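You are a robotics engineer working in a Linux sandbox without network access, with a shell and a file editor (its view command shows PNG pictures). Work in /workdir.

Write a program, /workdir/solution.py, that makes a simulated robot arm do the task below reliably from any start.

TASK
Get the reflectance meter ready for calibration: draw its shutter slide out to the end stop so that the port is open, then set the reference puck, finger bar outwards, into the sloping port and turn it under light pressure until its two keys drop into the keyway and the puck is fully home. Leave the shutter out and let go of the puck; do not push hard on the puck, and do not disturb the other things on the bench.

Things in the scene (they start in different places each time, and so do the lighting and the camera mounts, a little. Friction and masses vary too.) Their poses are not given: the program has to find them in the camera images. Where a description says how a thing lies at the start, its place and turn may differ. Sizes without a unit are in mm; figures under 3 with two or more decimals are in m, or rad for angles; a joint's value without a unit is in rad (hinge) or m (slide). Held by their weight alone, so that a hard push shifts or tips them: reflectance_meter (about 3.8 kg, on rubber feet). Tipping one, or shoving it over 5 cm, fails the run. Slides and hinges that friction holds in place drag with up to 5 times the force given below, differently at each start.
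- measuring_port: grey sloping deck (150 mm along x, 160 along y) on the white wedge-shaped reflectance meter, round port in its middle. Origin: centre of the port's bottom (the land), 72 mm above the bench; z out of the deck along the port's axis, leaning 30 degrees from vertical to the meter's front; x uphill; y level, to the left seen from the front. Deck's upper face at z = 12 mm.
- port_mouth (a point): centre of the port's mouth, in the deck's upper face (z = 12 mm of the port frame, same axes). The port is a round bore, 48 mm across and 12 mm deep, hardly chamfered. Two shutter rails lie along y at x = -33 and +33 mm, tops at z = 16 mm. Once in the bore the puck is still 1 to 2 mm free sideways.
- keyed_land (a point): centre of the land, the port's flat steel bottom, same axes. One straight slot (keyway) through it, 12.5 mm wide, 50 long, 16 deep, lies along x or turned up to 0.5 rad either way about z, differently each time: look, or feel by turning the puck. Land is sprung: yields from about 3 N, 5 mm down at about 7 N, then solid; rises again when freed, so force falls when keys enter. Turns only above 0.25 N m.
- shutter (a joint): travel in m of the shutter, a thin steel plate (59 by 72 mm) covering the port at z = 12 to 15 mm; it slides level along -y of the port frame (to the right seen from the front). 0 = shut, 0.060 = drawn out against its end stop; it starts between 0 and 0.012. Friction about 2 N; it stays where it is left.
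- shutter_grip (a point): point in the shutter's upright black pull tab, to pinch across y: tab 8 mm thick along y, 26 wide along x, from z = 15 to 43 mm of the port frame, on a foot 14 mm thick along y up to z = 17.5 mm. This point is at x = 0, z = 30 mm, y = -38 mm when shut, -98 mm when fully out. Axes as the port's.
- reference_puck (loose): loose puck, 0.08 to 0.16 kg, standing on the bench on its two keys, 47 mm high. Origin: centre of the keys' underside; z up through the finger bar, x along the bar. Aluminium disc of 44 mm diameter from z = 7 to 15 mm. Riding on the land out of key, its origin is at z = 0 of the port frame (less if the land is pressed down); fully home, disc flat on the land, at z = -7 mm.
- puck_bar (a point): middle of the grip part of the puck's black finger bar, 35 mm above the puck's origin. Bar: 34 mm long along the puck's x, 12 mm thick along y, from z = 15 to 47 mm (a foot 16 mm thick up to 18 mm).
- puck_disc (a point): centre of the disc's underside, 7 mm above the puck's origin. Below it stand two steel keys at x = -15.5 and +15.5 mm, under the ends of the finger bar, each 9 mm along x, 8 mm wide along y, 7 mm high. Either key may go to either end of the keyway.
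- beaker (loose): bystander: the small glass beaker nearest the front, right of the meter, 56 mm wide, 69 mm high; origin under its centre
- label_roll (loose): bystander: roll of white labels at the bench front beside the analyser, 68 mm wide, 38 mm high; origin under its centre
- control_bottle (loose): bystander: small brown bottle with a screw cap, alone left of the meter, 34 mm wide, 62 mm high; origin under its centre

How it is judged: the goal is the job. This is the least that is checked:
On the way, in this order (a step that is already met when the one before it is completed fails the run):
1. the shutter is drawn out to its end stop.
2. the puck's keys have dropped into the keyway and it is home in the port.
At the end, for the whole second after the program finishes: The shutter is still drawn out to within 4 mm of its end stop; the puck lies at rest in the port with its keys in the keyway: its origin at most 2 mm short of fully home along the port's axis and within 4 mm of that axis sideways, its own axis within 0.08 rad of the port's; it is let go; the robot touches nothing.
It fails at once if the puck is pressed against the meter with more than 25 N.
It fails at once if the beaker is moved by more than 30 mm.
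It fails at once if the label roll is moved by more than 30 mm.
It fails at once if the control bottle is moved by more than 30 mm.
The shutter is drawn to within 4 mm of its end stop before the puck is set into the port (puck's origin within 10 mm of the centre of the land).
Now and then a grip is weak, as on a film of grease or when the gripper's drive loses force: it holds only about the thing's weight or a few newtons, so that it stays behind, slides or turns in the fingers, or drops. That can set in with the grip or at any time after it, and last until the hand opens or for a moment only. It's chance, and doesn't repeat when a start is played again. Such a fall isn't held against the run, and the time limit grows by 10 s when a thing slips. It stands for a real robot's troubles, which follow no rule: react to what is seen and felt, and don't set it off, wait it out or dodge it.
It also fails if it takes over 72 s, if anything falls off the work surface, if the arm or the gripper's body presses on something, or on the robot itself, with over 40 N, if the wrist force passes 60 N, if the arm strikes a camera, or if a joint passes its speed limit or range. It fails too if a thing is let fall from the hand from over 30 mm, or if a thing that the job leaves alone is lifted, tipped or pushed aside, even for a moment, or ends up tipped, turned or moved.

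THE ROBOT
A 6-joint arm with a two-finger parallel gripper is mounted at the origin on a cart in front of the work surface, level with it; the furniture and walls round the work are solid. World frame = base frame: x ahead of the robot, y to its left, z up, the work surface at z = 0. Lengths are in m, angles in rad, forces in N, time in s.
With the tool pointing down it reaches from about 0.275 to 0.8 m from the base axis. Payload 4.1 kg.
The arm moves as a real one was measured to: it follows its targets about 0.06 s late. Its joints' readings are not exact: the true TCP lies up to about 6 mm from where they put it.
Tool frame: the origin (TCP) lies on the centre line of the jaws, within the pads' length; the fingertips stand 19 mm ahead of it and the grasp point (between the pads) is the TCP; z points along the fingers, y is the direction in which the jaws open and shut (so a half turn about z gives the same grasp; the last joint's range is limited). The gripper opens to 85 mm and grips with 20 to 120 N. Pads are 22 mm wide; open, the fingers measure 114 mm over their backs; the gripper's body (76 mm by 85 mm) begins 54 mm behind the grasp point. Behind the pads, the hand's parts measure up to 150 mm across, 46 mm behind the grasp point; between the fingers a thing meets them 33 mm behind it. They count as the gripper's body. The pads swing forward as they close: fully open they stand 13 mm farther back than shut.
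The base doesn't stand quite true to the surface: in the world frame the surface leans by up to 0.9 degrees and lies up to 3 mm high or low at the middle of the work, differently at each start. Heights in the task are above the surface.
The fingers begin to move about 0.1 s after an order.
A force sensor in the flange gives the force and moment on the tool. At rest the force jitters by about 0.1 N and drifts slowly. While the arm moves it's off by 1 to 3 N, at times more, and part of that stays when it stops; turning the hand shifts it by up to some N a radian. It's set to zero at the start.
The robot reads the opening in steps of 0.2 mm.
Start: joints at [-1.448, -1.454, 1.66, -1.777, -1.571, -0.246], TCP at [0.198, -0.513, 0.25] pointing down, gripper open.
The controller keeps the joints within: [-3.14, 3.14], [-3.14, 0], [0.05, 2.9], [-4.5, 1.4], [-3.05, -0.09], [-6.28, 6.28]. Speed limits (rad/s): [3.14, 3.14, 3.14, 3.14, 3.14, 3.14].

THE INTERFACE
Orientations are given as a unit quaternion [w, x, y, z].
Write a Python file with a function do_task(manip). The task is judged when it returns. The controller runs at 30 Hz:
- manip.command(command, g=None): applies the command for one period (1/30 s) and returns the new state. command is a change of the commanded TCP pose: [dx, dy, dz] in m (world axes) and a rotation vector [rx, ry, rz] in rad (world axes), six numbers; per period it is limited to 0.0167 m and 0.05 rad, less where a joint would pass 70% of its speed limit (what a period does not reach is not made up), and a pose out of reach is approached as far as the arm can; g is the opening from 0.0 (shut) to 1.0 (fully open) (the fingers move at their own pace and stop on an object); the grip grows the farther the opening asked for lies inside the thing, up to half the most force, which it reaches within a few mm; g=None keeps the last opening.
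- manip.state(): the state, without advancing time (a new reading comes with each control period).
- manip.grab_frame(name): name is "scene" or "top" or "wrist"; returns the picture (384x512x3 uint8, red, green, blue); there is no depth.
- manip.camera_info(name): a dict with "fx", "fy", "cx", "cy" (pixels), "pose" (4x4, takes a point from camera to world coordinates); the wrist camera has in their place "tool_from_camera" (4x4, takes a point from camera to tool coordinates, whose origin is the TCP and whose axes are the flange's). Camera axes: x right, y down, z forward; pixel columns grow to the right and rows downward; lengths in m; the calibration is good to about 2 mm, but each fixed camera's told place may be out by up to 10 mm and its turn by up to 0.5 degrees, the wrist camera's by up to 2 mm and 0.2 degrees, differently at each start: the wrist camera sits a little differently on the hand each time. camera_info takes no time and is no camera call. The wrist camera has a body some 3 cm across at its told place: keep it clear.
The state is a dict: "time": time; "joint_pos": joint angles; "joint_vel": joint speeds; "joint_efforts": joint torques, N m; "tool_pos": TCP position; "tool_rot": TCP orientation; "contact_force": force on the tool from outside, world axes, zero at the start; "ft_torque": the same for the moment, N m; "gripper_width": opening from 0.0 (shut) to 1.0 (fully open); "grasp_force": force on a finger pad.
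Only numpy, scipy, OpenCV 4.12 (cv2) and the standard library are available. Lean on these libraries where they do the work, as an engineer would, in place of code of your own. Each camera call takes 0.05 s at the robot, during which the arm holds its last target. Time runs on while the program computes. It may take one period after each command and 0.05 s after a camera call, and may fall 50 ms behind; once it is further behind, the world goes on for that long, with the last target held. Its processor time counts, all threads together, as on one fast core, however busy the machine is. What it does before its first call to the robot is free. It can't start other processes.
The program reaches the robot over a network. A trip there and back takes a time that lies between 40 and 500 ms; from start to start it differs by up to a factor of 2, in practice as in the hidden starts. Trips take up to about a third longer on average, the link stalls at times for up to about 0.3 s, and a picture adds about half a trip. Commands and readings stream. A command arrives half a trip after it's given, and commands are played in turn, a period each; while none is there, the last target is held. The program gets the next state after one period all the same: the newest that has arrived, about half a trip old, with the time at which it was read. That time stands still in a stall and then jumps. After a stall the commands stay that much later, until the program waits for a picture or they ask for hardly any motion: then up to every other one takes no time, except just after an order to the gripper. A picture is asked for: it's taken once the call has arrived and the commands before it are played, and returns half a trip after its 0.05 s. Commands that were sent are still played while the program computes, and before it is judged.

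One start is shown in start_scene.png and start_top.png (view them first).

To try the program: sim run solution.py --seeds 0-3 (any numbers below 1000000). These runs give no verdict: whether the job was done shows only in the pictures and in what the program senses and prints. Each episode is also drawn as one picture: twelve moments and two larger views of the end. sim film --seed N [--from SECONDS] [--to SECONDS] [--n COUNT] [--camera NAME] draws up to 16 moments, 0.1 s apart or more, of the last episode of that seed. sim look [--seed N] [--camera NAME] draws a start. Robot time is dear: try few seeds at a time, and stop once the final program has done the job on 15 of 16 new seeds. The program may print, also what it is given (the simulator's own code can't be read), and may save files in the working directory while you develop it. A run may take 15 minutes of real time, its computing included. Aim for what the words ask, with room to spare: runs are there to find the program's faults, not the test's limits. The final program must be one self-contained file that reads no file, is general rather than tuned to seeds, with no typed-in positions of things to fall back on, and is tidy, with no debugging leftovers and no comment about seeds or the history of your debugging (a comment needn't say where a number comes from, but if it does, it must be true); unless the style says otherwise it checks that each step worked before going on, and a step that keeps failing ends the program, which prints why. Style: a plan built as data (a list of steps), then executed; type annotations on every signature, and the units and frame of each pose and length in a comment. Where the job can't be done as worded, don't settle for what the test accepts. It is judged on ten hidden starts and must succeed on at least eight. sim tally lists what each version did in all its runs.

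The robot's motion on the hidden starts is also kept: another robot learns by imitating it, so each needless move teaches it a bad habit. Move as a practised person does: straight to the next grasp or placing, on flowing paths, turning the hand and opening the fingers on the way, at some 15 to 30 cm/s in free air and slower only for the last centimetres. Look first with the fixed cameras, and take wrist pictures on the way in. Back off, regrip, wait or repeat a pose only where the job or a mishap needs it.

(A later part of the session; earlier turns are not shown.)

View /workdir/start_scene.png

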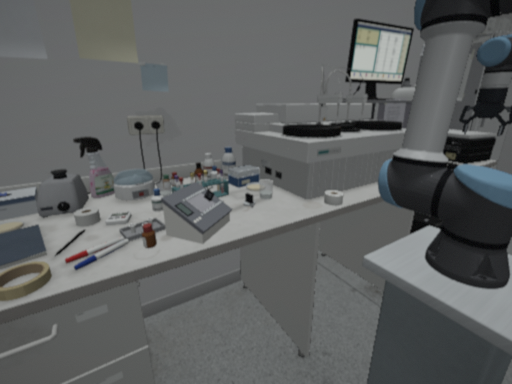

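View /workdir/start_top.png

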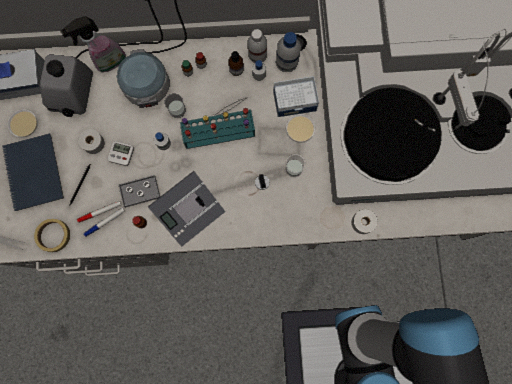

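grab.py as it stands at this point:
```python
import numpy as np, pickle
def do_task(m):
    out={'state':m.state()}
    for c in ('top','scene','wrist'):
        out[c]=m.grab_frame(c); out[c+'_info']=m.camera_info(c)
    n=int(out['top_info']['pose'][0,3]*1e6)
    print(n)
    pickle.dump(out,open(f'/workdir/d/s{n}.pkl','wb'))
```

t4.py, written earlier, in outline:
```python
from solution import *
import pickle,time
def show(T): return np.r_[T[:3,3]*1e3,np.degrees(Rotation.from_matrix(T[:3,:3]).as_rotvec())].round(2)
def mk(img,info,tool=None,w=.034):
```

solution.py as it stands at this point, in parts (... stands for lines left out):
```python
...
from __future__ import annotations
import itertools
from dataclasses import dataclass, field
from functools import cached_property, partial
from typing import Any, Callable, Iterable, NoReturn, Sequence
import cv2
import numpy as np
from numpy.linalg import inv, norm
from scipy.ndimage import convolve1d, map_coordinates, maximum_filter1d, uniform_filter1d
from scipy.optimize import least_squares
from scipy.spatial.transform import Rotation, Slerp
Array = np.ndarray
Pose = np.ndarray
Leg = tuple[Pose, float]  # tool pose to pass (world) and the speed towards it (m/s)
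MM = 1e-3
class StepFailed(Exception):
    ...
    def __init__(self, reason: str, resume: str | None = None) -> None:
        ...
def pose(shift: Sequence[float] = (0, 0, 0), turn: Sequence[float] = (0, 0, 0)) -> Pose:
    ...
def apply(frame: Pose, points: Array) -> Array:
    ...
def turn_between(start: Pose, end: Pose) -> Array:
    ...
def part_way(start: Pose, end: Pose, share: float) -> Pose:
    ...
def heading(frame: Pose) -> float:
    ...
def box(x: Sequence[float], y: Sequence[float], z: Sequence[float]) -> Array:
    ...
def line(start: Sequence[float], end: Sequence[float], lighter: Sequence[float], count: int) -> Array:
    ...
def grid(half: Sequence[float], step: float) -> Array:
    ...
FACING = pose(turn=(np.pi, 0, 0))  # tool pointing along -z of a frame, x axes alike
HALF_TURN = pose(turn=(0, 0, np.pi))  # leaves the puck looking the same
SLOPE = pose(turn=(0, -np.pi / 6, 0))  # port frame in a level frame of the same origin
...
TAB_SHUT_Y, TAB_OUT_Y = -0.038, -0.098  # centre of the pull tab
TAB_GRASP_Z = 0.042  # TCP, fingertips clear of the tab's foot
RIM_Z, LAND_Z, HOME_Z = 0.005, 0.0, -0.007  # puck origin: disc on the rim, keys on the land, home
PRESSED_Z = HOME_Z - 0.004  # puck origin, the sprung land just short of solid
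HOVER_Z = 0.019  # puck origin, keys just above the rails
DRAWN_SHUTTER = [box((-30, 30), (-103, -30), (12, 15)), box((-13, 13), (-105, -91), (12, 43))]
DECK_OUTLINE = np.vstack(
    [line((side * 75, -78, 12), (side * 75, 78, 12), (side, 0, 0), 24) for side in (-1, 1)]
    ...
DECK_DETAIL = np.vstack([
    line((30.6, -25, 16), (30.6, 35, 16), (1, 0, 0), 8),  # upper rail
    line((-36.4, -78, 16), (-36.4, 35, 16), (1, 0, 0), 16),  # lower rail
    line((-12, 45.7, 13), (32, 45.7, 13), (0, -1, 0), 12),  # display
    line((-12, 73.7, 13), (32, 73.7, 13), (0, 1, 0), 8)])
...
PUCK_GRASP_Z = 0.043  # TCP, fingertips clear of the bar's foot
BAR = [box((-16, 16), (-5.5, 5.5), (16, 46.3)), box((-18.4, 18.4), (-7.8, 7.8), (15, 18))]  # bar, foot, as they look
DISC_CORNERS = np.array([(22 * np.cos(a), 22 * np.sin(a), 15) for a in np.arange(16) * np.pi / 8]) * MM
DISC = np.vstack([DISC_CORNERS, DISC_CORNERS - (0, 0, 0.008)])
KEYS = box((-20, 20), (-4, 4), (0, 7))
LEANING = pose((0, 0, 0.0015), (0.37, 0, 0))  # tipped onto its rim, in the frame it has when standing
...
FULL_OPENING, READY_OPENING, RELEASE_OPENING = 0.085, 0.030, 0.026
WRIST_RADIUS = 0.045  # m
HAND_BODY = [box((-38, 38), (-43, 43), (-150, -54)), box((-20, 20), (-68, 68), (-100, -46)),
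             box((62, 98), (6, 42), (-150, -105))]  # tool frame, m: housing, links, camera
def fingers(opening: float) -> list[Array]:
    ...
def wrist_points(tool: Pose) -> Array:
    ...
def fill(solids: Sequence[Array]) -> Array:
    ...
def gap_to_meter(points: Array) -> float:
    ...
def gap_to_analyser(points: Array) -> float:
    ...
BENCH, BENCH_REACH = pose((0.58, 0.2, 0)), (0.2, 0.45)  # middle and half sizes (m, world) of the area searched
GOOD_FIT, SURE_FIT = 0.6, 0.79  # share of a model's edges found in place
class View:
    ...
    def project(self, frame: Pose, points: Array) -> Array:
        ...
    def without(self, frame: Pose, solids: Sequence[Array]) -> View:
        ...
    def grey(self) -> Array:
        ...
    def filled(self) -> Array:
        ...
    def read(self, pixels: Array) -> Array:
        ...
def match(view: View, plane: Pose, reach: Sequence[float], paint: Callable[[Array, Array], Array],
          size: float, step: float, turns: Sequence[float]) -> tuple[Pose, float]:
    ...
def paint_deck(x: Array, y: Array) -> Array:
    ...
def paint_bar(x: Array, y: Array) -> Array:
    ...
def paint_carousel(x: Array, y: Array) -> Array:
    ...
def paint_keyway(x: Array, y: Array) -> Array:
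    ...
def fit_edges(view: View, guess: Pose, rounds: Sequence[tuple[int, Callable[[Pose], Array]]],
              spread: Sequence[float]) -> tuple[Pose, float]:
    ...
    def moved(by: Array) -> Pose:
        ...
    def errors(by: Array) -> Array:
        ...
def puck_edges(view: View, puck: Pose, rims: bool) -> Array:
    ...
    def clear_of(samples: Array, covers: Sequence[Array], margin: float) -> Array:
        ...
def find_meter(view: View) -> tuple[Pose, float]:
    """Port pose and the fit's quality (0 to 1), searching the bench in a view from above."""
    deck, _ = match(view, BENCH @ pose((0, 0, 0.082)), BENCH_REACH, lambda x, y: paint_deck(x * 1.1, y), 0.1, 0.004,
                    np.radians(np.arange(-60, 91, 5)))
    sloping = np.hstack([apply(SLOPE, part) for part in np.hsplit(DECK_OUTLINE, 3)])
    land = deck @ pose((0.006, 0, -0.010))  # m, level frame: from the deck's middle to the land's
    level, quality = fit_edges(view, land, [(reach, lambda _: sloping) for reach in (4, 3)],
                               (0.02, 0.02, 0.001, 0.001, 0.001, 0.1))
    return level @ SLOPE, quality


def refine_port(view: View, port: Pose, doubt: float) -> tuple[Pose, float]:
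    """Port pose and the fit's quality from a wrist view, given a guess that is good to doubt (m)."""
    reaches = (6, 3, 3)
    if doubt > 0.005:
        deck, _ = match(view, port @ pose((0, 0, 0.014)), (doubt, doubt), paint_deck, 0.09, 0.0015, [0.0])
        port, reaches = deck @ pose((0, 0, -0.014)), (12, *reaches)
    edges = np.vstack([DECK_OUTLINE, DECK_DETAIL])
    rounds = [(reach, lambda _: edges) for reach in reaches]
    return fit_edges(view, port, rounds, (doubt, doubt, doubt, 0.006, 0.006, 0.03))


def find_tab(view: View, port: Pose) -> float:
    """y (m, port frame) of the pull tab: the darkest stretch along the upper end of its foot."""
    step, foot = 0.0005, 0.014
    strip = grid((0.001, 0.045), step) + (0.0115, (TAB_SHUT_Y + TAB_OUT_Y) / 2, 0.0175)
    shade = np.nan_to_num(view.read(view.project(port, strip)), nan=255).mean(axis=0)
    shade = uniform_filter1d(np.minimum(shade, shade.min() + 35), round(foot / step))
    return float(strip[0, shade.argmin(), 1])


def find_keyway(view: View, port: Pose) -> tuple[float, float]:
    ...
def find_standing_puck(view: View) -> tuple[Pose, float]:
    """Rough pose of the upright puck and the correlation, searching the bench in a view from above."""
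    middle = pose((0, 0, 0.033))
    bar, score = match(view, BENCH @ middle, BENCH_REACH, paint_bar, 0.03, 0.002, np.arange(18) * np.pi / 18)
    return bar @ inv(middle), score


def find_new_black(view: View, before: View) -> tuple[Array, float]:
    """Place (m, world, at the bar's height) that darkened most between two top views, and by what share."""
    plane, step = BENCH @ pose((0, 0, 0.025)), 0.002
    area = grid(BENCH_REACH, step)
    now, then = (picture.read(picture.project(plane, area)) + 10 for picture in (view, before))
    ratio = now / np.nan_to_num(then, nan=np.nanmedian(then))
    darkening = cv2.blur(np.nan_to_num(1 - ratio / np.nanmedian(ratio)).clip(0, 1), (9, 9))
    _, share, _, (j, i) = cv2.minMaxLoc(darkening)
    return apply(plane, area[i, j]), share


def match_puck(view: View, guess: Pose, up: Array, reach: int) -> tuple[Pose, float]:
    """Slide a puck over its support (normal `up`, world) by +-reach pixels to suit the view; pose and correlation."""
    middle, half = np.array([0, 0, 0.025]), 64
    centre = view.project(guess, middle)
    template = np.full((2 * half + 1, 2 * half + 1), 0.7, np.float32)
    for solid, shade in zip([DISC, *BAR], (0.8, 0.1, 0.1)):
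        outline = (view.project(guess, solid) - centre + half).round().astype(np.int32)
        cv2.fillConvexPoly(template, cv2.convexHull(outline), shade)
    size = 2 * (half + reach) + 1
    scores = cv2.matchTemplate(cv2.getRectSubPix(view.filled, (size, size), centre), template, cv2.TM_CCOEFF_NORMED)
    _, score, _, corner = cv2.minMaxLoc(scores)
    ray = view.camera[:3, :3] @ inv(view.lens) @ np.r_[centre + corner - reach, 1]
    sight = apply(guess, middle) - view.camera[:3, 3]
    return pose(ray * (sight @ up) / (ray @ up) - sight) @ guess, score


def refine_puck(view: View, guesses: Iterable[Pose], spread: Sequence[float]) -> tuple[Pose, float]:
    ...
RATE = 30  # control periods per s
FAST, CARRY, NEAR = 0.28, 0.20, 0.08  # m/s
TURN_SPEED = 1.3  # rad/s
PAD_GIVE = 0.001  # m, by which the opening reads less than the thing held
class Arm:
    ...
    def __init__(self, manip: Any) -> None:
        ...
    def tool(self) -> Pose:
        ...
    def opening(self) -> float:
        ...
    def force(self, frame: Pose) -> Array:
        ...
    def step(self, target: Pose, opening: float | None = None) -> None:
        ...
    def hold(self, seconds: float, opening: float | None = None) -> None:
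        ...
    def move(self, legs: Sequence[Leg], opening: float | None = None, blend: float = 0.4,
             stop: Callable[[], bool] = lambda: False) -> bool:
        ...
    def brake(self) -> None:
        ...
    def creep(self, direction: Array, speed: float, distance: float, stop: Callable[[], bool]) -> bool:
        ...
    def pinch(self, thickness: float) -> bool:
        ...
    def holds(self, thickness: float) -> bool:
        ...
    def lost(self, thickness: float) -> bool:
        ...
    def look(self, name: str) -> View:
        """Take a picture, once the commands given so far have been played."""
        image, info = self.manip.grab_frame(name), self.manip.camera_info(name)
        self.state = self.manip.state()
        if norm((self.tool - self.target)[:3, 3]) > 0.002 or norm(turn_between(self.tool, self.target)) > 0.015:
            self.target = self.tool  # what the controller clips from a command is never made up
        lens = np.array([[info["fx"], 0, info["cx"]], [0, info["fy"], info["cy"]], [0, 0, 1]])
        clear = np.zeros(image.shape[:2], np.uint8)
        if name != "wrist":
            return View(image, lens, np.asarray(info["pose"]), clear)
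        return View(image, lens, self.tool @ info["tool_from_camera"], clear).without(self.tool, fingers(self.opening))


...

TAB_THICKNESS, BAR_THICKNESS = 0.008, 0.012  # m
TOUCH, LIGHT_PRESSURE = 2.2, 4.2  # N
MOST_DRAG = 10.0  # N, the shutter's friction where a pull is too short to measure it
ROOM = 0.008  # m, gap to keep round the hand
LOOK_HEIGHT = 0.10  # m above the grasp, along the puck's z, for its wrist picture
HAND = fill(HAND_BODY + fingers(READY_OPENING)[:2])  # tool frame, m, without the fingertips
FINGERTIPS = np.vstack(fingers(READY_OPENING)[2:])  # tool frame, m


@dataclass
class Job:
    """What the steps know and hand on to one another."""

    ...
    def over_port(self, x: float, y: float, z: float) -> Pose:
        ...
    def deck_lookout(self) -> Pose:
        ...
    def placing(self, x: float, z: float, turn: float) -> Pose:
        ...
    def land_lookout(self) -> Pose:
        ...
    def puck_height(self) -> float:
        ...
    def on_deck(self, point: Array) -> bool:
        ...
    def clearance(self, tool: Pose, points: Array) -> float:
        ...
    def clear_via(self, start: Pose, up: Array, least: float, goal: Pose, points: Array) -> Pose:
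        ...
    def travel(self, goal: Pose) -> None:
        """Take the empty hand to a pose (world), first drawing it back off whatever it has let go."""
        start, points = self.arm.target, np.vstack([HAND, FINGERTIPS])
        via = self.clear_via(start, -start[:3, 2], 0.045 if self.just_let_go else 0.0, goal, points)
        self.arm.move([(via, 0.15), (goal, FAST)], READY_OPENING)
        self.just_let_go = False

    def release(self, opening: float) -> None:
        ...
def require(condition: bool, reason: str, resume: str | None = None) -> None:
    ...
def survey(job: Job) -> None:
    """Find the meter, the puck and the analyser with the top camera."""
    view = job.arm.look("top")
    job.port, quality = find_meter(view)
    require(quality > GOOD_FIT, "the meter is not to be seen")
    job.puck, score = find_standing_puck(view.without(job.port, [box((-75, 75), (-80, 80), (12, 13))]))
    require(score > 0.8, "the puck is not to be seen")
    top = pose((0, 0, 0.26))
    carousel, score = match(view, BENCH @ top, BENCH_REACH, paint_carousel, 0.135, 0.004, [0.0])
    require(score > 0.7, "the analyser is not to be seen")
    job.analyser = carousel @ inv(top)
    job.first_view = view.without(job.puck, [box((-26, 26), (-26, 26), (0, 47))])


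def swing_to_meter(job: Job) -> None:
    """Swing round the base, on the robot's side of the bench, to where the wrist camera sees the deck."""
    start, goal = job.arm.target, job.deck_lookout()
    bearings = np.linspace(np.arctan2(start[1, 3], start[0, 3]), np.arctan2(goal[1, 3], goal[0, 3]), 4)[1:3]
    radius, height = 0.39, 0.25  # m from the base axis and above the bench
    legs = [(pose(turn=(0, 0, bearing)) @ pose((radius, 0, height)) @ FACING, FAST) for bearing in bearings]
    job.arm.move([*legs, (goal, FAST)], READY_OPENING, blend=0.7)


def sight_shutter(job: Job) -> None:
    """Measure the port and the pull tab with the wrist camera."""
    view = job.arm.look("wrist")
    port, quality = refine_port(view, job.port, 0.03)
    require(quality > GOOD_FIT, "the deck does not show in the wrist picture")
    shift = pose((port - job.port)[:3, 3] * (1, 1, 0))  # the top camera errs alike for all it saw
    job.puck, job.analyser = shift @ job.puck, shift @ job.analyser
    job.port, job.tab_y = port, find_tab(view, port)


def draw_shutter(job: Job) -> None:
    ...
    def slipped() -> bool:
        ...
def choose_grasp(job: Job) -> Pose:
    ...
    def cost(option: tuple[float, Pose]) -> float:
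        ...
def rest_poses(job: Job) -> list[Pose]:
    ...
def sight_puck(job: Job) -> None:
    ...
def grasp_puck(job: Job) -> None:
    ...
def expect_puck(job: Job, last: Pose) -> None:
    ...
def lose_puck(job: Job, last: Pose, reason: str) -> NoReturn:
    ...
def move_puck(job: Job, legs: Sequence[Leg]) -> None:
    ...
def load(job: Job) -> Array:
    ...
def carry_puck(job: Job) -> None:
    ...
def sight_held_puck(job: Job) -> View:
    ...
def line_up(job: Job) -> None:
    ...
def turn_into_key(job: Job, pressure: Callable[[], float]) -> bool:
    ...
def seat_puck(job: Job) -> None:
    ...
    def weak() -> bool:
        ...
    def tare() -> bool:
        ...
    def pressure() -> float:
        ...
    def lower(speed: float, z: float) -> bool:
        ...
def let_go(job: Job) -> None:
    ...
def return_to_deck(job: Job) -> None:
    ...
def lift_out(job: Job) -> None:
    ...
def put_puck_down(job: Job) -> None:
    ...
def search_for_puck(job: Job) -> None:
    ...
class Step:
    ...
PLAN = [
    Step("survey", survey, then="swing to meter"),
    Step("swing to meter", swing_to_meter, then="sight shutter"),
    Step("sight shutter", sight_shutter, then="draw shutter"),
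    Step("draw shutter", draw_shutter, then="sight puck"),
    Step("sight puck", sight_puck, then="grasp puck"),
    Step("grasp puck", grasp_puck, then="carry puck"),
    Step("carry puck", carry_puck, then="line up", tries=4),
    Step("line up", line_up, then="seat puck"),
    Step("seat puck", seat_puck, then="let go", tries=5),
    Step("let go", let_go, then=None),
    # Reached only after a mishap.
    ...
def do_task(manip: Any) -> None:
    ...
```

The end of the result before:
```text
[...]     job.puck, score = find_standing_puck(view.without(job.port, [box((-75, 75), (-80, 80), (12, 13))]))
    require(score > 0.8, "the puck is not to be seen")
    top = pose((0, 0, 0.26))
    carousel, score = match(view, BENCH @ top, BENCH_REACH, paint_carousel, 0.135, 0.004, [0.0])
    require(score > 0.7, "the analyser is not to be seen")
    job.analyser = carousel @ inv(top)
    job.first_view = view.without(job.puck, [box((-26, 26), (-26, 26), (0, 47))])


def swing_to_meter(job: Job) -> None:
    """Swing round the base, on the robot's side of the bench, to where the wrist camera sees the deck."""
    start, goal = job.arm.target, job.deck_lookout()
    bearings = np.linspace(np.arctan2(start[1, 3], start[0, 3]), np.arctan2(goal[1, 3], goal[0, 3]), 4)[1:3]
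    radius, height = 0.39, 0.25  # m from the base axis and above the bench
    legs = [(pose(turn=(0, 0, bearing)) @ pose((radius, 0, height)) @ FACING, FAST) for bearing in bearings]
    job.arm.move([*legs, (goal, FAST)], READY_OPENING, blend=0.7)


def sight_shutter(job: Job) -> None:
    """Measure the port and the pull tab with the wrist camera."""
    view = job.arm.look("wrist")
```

```bash
cd /workdir; python - <<'E'
s=open('solution.py').read()
def r(a,b):
    global s
    assert s.count(a)==1,(a,s.count(a)); s=s.replace(a,b)
r('''        image, info = self.manip.grab_frame(name), self.manip.camera_info(name)
        self.state = self.manip.state()
        if norm((self.tool - self.target)[:3, 3]) > 0.002 or norm(turn_between(self.tool, self.target)) > 0.015:
            self.target = self.tool  # what the controller clips from a command is never made up
''','''        image, info = self.manip.grab_frame(name), self.manip.camera_info(name)
        self.state = self.manip.state()
        if norm((self.tool - self.target)[:3, 3]) > 0.002 or norm(turn_between(self.tool, self.target)) > 0.015:
            self.hold(0.3)  # the arm is still on its way, or the controller has clipped a command for good
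            image, self.state = self.manip.grab_frame(name), self.manip.state()
            self.target = self.tool
''')
r("    step, foot = 0.0005, 0.014\n","    step, foot = 0.0005, 0.014  # m\n")
r("    middle = pose((0, 0, 0.033))\n","    middle = pose((0, 0, 0.033))  # m, puck frame: middle of the bar\n")
r("    plane, step = BENCH @ pose((0, 0, 0.025)), 0.002\n","    plane, step = BENCH @ pose((0, 0, 0.025)), 0.002  # m, world\n")
r("np.array([0, 0, 0.025]), 64\n","np.array([0, 0, 0.025]), 64  # m in the puck frame; pixels\n")
r("    top = pose((0, 0, 0.26))\n","    top = pose((0, 0, 0.26))  # m, the carousel's top above the bench\n")
r('''    deck, _ = match(view, BENCH @ pose((0, 0, 0.082)), BENCH_REACH, lambda x, y: paint_deck(x * 1.1, y), 0.1, 0.004,
''','''    plane = BENCH @ pose((0, 0, 0.082))  # m, world: level with the deck's middle
    deck, _ = match(view, plane, BENCH_REACH, lambda x, y: paint_deck(x * 1.1, y), 0.1, 0.004,
''')
r("    reaches = (6, 3, 3)\n","    reaches = (6, 3, 3)  # pixels\n")
r("        deck, _ = match(view, port @ pose((0, 0, 0.014)), (doubt, doubt), paint_deck, 0.09, 0.0015, [0.0])\n        port, reaches = deck @ pose((0, 0, -0.014)), (12, *reaches)",
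  "        face = pose((0, 0, 0.014))  # m, port frame: between the deck and the rails' tops\n        deck, _ = match(view, port @ face, (doubt, doubt), paint_deck, 0.09, 0.0015, [0.0])\n        port, reaches = deck @ inv(face), (12, *reaches)")
open('solution.py','w').write(s)
E
sim run solution.py --seeds 100-103
```

```text
seed 100: stopped at 3.13 s: the arm or the gripper's body pressed on something with over 40 N (gripper body on chem_analyser_c46) (3.13 s, 0.07 s of it while the program computed)
  peaks (forces smoothed over 0.04 s; joint_speed as a share of its limit): {'wrist_N': 40.82, 'joint_speed': 0.29}
seed 101: ran (20.95 s, 0.12 s of it while the program computed)
  peaks (forces smoothed over 0.04 s; joint_speed as a share of its limit): {'wrist_N': 14.43, 'joint_speed': 0.46}
  printed:
    Seen: puck at [-2.8  0.2 -7.7] mm in the port frame, shutter drawn 60.0 mm.
    Done: the shutter is out and the puck is home.
seed 102: ran (19.94 s, 0.12 s of it while the program computed)
  peaks (forces smoothed over 0.04 s; joint_speed as a share of its limit): {'wrist_N': 14.0, 'joint_speed': 0.58}
  printed:
    Seen: puck at [-2.3  0.1 -7.4] mm in the port frame, shutter drawn 59.5 mm.
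    Done: the shutter is out and the puck is home.
seed 103: ran (20.09 s, 0.07 s of it while the program computed)
  peaks (forces smoothed over 0.04 s; joint_speed as a share of its limit): {'wrist_N': 14.77, 'joint_speed': 0.5}
  printed:
    Seen: puck at [-2.2 -0.3 -7.2] mm in the port frame, shutter drawn 60.0 mm.
    Done: the shutter is out and the puck is home.
seed 100 drawn, picture: /workdir/pics/film_63_100.png
seed 101 drawn, picture: /workdir/pics/film_63_101.png
seed 102 drawn, picture: /workdir/pics/film_63_102.png
seed 103 drawn, picture: /workdir/pics/film_63_103.png
4 run
```

View /workdir/pics/film_63_100.png

```bash
cd /workdir; sim run grab.py --seeds 100 | tail -4
```

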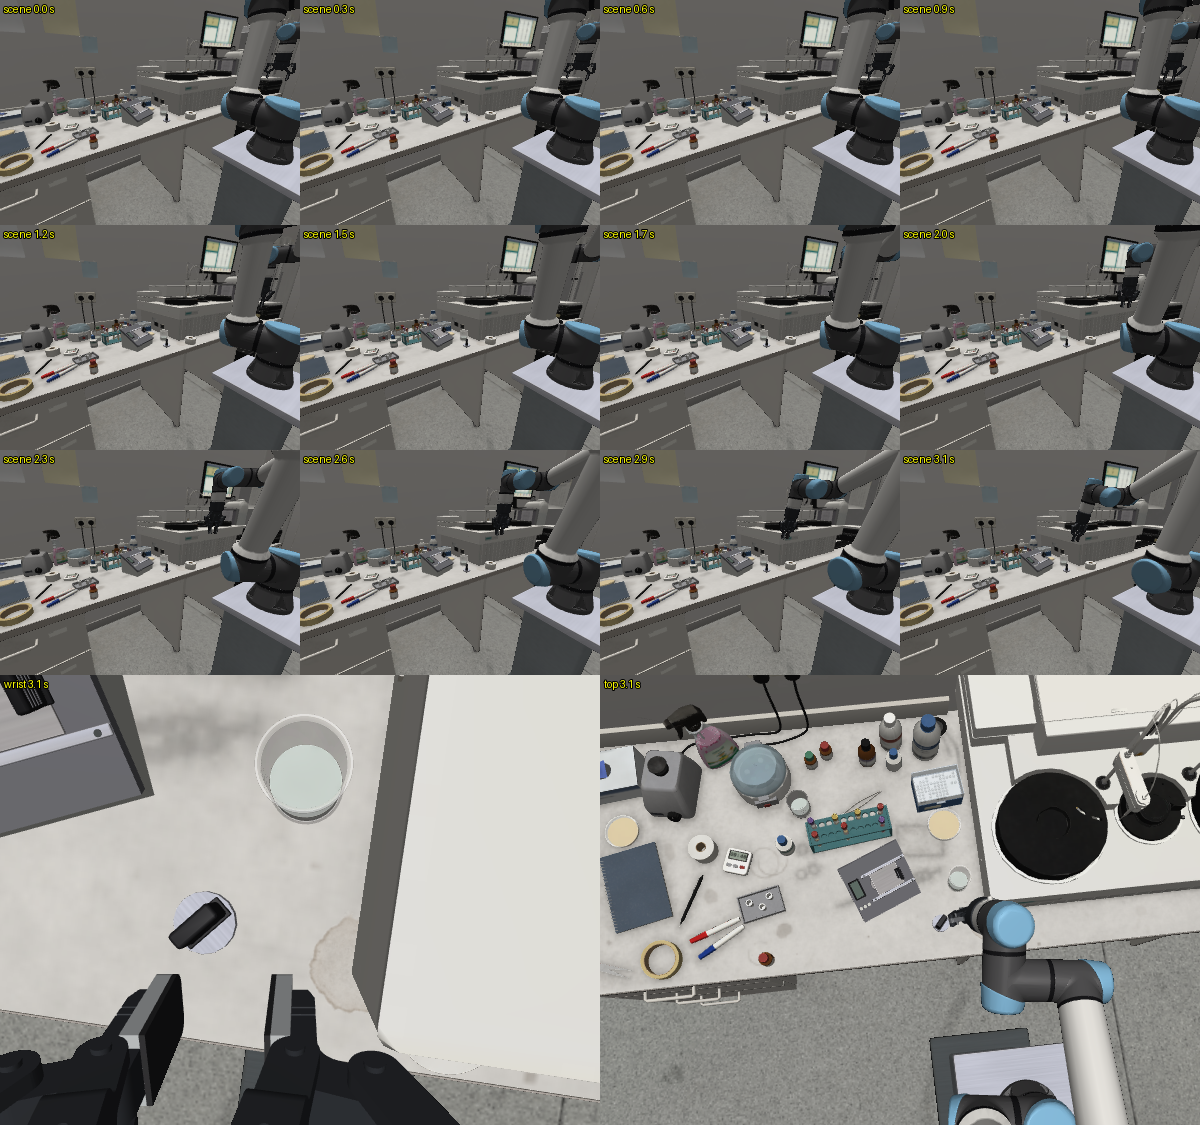

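```text
  peaks (forces smoothed over 0.04 s; joint_speed as a share of its limit): {'wrist_N': 0.03, 'joint_speed': 0.0}
  printed:
    264557
1 run
```

```bash
cd /workdir; mv d/s264557.pkl d/seed100.pkl; python - <<'E'
s=open('solution.py').read()
def r(a,b):
    global s
    assert s.count(a)==1,(a,s.count(a)); s=s.replace(a,b)
a=s.index("    start, goal = job.arm.target, job.deck_lookout()"); b=s.index("def sight_shutter")
s=s[:a]+'''    def waypoint(bearing: float) -> Pose:
        return pose(turn=(0, 0, bearing)) @ pose((0.39, 0, 0.25)) @ FACING  # m, world: out from the base, and up

    goal = job.deck_lookout()
    first, last = (np.arctan2(tool[1, 3], tool[0, 3]) for tool in (job.arm.target, goal))
    margin = 0.045  # m, wide because only the top camera has seen the analyser so far
    for leave in np.linspace(first + (last - first) * 2 / 3, last, 8):
        way = (apply(inv(job.analyser) @ part_way(waypoint(leave), goal, share), WHOLE_HAND)
               for share in np.linspace(0, 1, 12))
        if all(gap_to_analyser(points) > margin for points in way):
            break
    legs = [(waypoint(first + (last - first) / 3), FAST), (waypoint(leave), FAST), (goal, FAST)]
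    job.arm.move(legs, READY_OPENING, blend=0.7)


'''+s[b:]
r("FINGERTIPS = np.vstack(fingers(READY_OPENING)[2:])  # tool frame, m","WHOLE_HAND = fill(HAND_BODY + fingers(READY_OPENING))  # tool frame, m")
r('''        start, points = self.arm.target, np.vstack([HAND, FINGERTIPS])
        via = self.clear_via(start, -start[:3, 2], 0.045 if self.just_let_go else 0.0, goal, points)''','''        start = self.arm.target
        via = self.clear_via(start, -start[:3, 2], 0.045 if self.just_let_go else 0.0, goal, WHOLE_HAND)''')
r("to where the wrist camera sees the deck.","and go in to the deck once past the analyser.")
r("Swing round the base, on the robot's side of the bench, and go in","Swing round the base on the robot's side of the bench, and go in")
open('solution.py','w').write(s)
E
cat > mc.py <<'E'
from t4 import *
import solution as S
class A: pass
d=pickle.load(open('d/seed100.pkl','rb')); a=A(); a.look=lambda n:mk(d['top'],d['top_info']); j=Job(a); survey(j); print(show(j.port),show(j.puck),show(j.analyser))
class M:
    def state(s): return dict(time=0,tool_pos=np.array([.198,-.513,.25]),tool_rot=np.array([0,.8248,-.5655,0]),gripper_width=.13,grasp_force=60,contact_force=np.zeros(3))
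    def command(s,c,g): return s.state()
L=[]; st=Arm.step
def f(self,T,o=None): L.append(T); st(self,T,o)
Arm.step=f
def ana(j,T,P): return min(gap_to_analyser(apply(inv(j.analyser)@T,P)),gap_to_analyser(apply(inv(j.analyser),wrist_points(T)))-WRIST_RADIUS)
rng=np.random.default_rng(1); R=[]
while len(R)<300:
    port=pose((rng.uniform(.485,.59),rng.uniform(.28,.45),.072),(0,0,rng.uniform(.33,.72)))@SLOPE
    puck=pose((rng.uniform(.43,.62),rng.uniform(.11,.33),0),(0,0,rng.uniform(0,np.pi)))
    lv=apply(SLOPE@inv(port),puck[:3,3])
    if np.hypot(max(abs(lv[0]+.006)-.065,0),max(abs(lv[1])-.08,0))<.045 or norm(puck[:2,3]-(.61,.11))<.075: continue
    j=Job(Arm(M()),port=port,puck=puck,analyser=pose((.624,-.089,0))); o=[]
    L.clear(); swing_to_meter(j); o.append(min(ana(j,T,WHOLE_HAND) for T in L[::2]))
    j.arm.target=j.over_port(0,-.1,.042); o.append(ana(j,j.arm.target,WHOLE_HAND)); j.just_let_go=True
    g=choose_grasp(j); gc=j.clearance(g,HAND); o.append(gc); L.clear(); j.travel(pose((0,0,.1))@g)
    o.append(min(min(ana(j,T,WHOLE_HAND),gap_to_meter(apply(inv(port)@T,WHOLE_HAND))) for T in L[11:])); o.append(max(T[2,3] for T in L))
    L.clear(); j.arm.move([(pose((0,0,.035))@g,CARRY),(g,NEAR)]); o.append(min(j.clearance(T,WHOLE_HAND) for T in L))
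    j.held=inv(g)@puck
    if j.held[0,0]<0: j.held=j.held@HALF_TURN
    L.clear(); carry_puck(j); P=np.vstack([WHOLE_HAND,apply(j.held,np.vstack([DISC,KEYS]))]); o.append(min(min(ana(j,T,P),gap_to_meter(apply(inv(port)@T,P))) for T in L[8:])); o.append(max(T[2,3] for T in L))
    R.append(np.r_[np.array(o)*1e3,puck[:2,3]*1e3,np.degrees(heading(puck)),lv[:2]*1e3,np.degrees(heading(g)),show(FACING@j.held)[4]])
R=np.array(R); print('swing tabout grasp travel maxz descend carry maxz')
for p in (0,1,5,25,50,75,95,100): print(p,np.percentile(R[:,:8],p,axis=0).round(0))
print(R[(R[:,[2,3,5,6]].min(1)<0)].round(0))
E
python mc.py
```

```text
[586.92 281.2   72.26   5.93 -29.6   22.12] [470. 138.   0.   0.   0. 140.] [ 624. -104.    0.    0.    0.    0.]
swing tabout grasp travel maxz descend carry maxz
0 [ 40.  -1. -14.  -9. 146. -14.  -9. 147.]
1 [ 41.  -0.  -6.   0. 146.  -7.  -7. 147.]
5 [ 43.   1.  -3.   8. 146.  -5.  -2. 147.]
25 [ 45.   5.   8.  13. 146.   8.  12. 147.]
50 [ 47.  24.  17.  13. 146.  17.  19. 147.]
75 [ 50.  49.  23.  13. 147.  23.  30. 178.]
95 [ 53.  74.  51.  13. 163.  51.  40. 198.]
100 [ 58.  88.  72.  14. 243.  72.  40. 217.]
[[  50.   70.   -2.   13.  161.   -2.    6.  197.  568.  254.   78.    2. -152.   78.   10.]
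 [  46.   45.  -14.   -9.  243.  -14.   -9.  147.  503.  114.   15. -132. -251.   15.  -30.]
 [  52.   73.   -0.   12.  162.   -4.   -4.  196.  548.  220.    7.  -25. -148.    7.  -30.]
 [  45.    3.    3.   10.  178.   -2.   -1.  196.  610.  289.  176.  -14. -142.   -4.  -30.]
 [  53.   49.   -3.    9.  178.   -7.   -7.  196.  531.  190.  159.  -12. -126.  -21.  -20.]
 [  48.   73.    3.   13.  161.   -1.   10.  197.  572.  189.   16.   11. -164.   16.  -20.]
 [  51.   55.   -6.    2.  146.   -6.    2.  147.  512.  111.   38. -146. -214.   38.  -30.]
 [  53.   55.   -2.   13.  147.   -4.   -3.  161.  515.  238.  147.  -68. -127.  147.  -30.]
 [  49.   34.   -4.   14.  160.   -5.   -1.  197.  591.  267.   36.   -6. -162.   36.    0.]
 [  48.   74.   -0.   13.  146.   -1.    1.  178.  493.  237.  180.  -67. -159.   -0.  -10.]
 [  51.   76.   -5.   10.  177.   -6.   -6.  215.  587.  255.   73.   29. -129.   73.   10.]
 [  49.   22.   -3.   13.  147.   -3.    1.  178.  571.  227.  175.  -54. -157.   -5.  -30.]
 [  45.    6.   -0.    5.  146.   -0.    5.  147.  536.  133.  174. -134. -124.   -6.   10.]
 [  52.   70.   -1.   10.  162.   -1.    7.  198.  549.  238.  123.  -19. -134.  -57.  -10.]
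 [  48.   67.   -3.   13.  146.   -5.   -2.  196.  544.  159.    1.  -39. -156.    1.  -10.]
 [  43.   51.   -5.    0.  241.   -5.    0.  147.  517.  128.    3. -110. -159.    3.   -0.]
 [  49.   19.   -0.   13.  146.   -0.   10.  197.  617.  201.  179.  -25. -163.   -1.  -20.]
 [  45.   88.    1.   11.  146.   -1.    0.  196.  522.  228.  171.  -25. -152.   -9.  -20.]
 [  53.   65.   -0.   13.  147.   -3.   -3.  162.  512.  224.  162.  -66. -130.  162.  -20.]
 [  43.   15.  -13.   -8.  243.  -13.   -8.  147.  531.  111.   24. -147. -221.   24.  -30.]
 [  51.   53.   -1.    7.  147.   -1.    3.  180.  521.  122.  143.  -45. -178.  143.  -20.]
 [  49.   25.   -4.   12.  146.   -5.   -5.  196.  568.  298.   47.  -32. -140.   47.    0.]
 [  51.   25.   -5.    7.  160.   -7.   -7.  196.  570.  326.   55.  -14. -126.   55.    0.]
 [  53.   80.    1.   10.  177.   -1.   -1.  215.  549.  233.  165.   -9. -140.  -15.  -20.]
 [  44.   38.   -5.    6.  161.   -7.   -7.  196.  570.  284.   47.  -16. -126.   47.  -10.]
 [  51.   71.   -1.   12.  162.   -1.    1.  197.  567.  256.  142.    4. -126.  -38.  -10.]
 [  50.   31.   -6.    7.  158.   -7.   -7.  196.  563.  172.   34.  -10. -129.   34.   10.]
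 [  49.   17.  -11.   -6.  243.  -11.   -6.  147.  521.  120.    3. -142. -155.    3.  -30.]
 [  47.   24.    1.   13.  146.   -2.    4.  178.  581.  181.  177.  -67. -159.   -3.   -0.]
 [  46.   32.   -0.   10.  162.   -0.   -0.  198.  587.  260.  128.  -14. -127.  -52.   -0.]
 [  51.   31.    0.    6.  242.   -1.    5.  178.  533.  135.    1.  -74. -153.    1.   -0.]
 [  48.   58.   -6.    9.  177.   -6.   -6.  196.  572.  316.   64.   18. -134.   64.   -0.]
 [  47.    3.   -5.    9.  146.   -5.   -5.  196.  612.  277.    8.  -31. -136.    8.   -0.]
 [  53.   58.   -2.   13.  147.   -2.    9.  179.  534.  222.  146.  -57. -146.  -34.  -10.]
 [  50.   29.   -3.    2.  243.   -3.    2.  147.  451.  112.   37. -199. -114.   37.  -30.]
 [  51.   16.   -5.   13.  146.   -5.   -2.  196.  611.  197.   71.  -28. -134.   71.  -10.]
 [  52.   44.   -5.    8.  160.   -7.   -7.  196.  552.  300.    8.  -21. -128.    8.   10.]]
```

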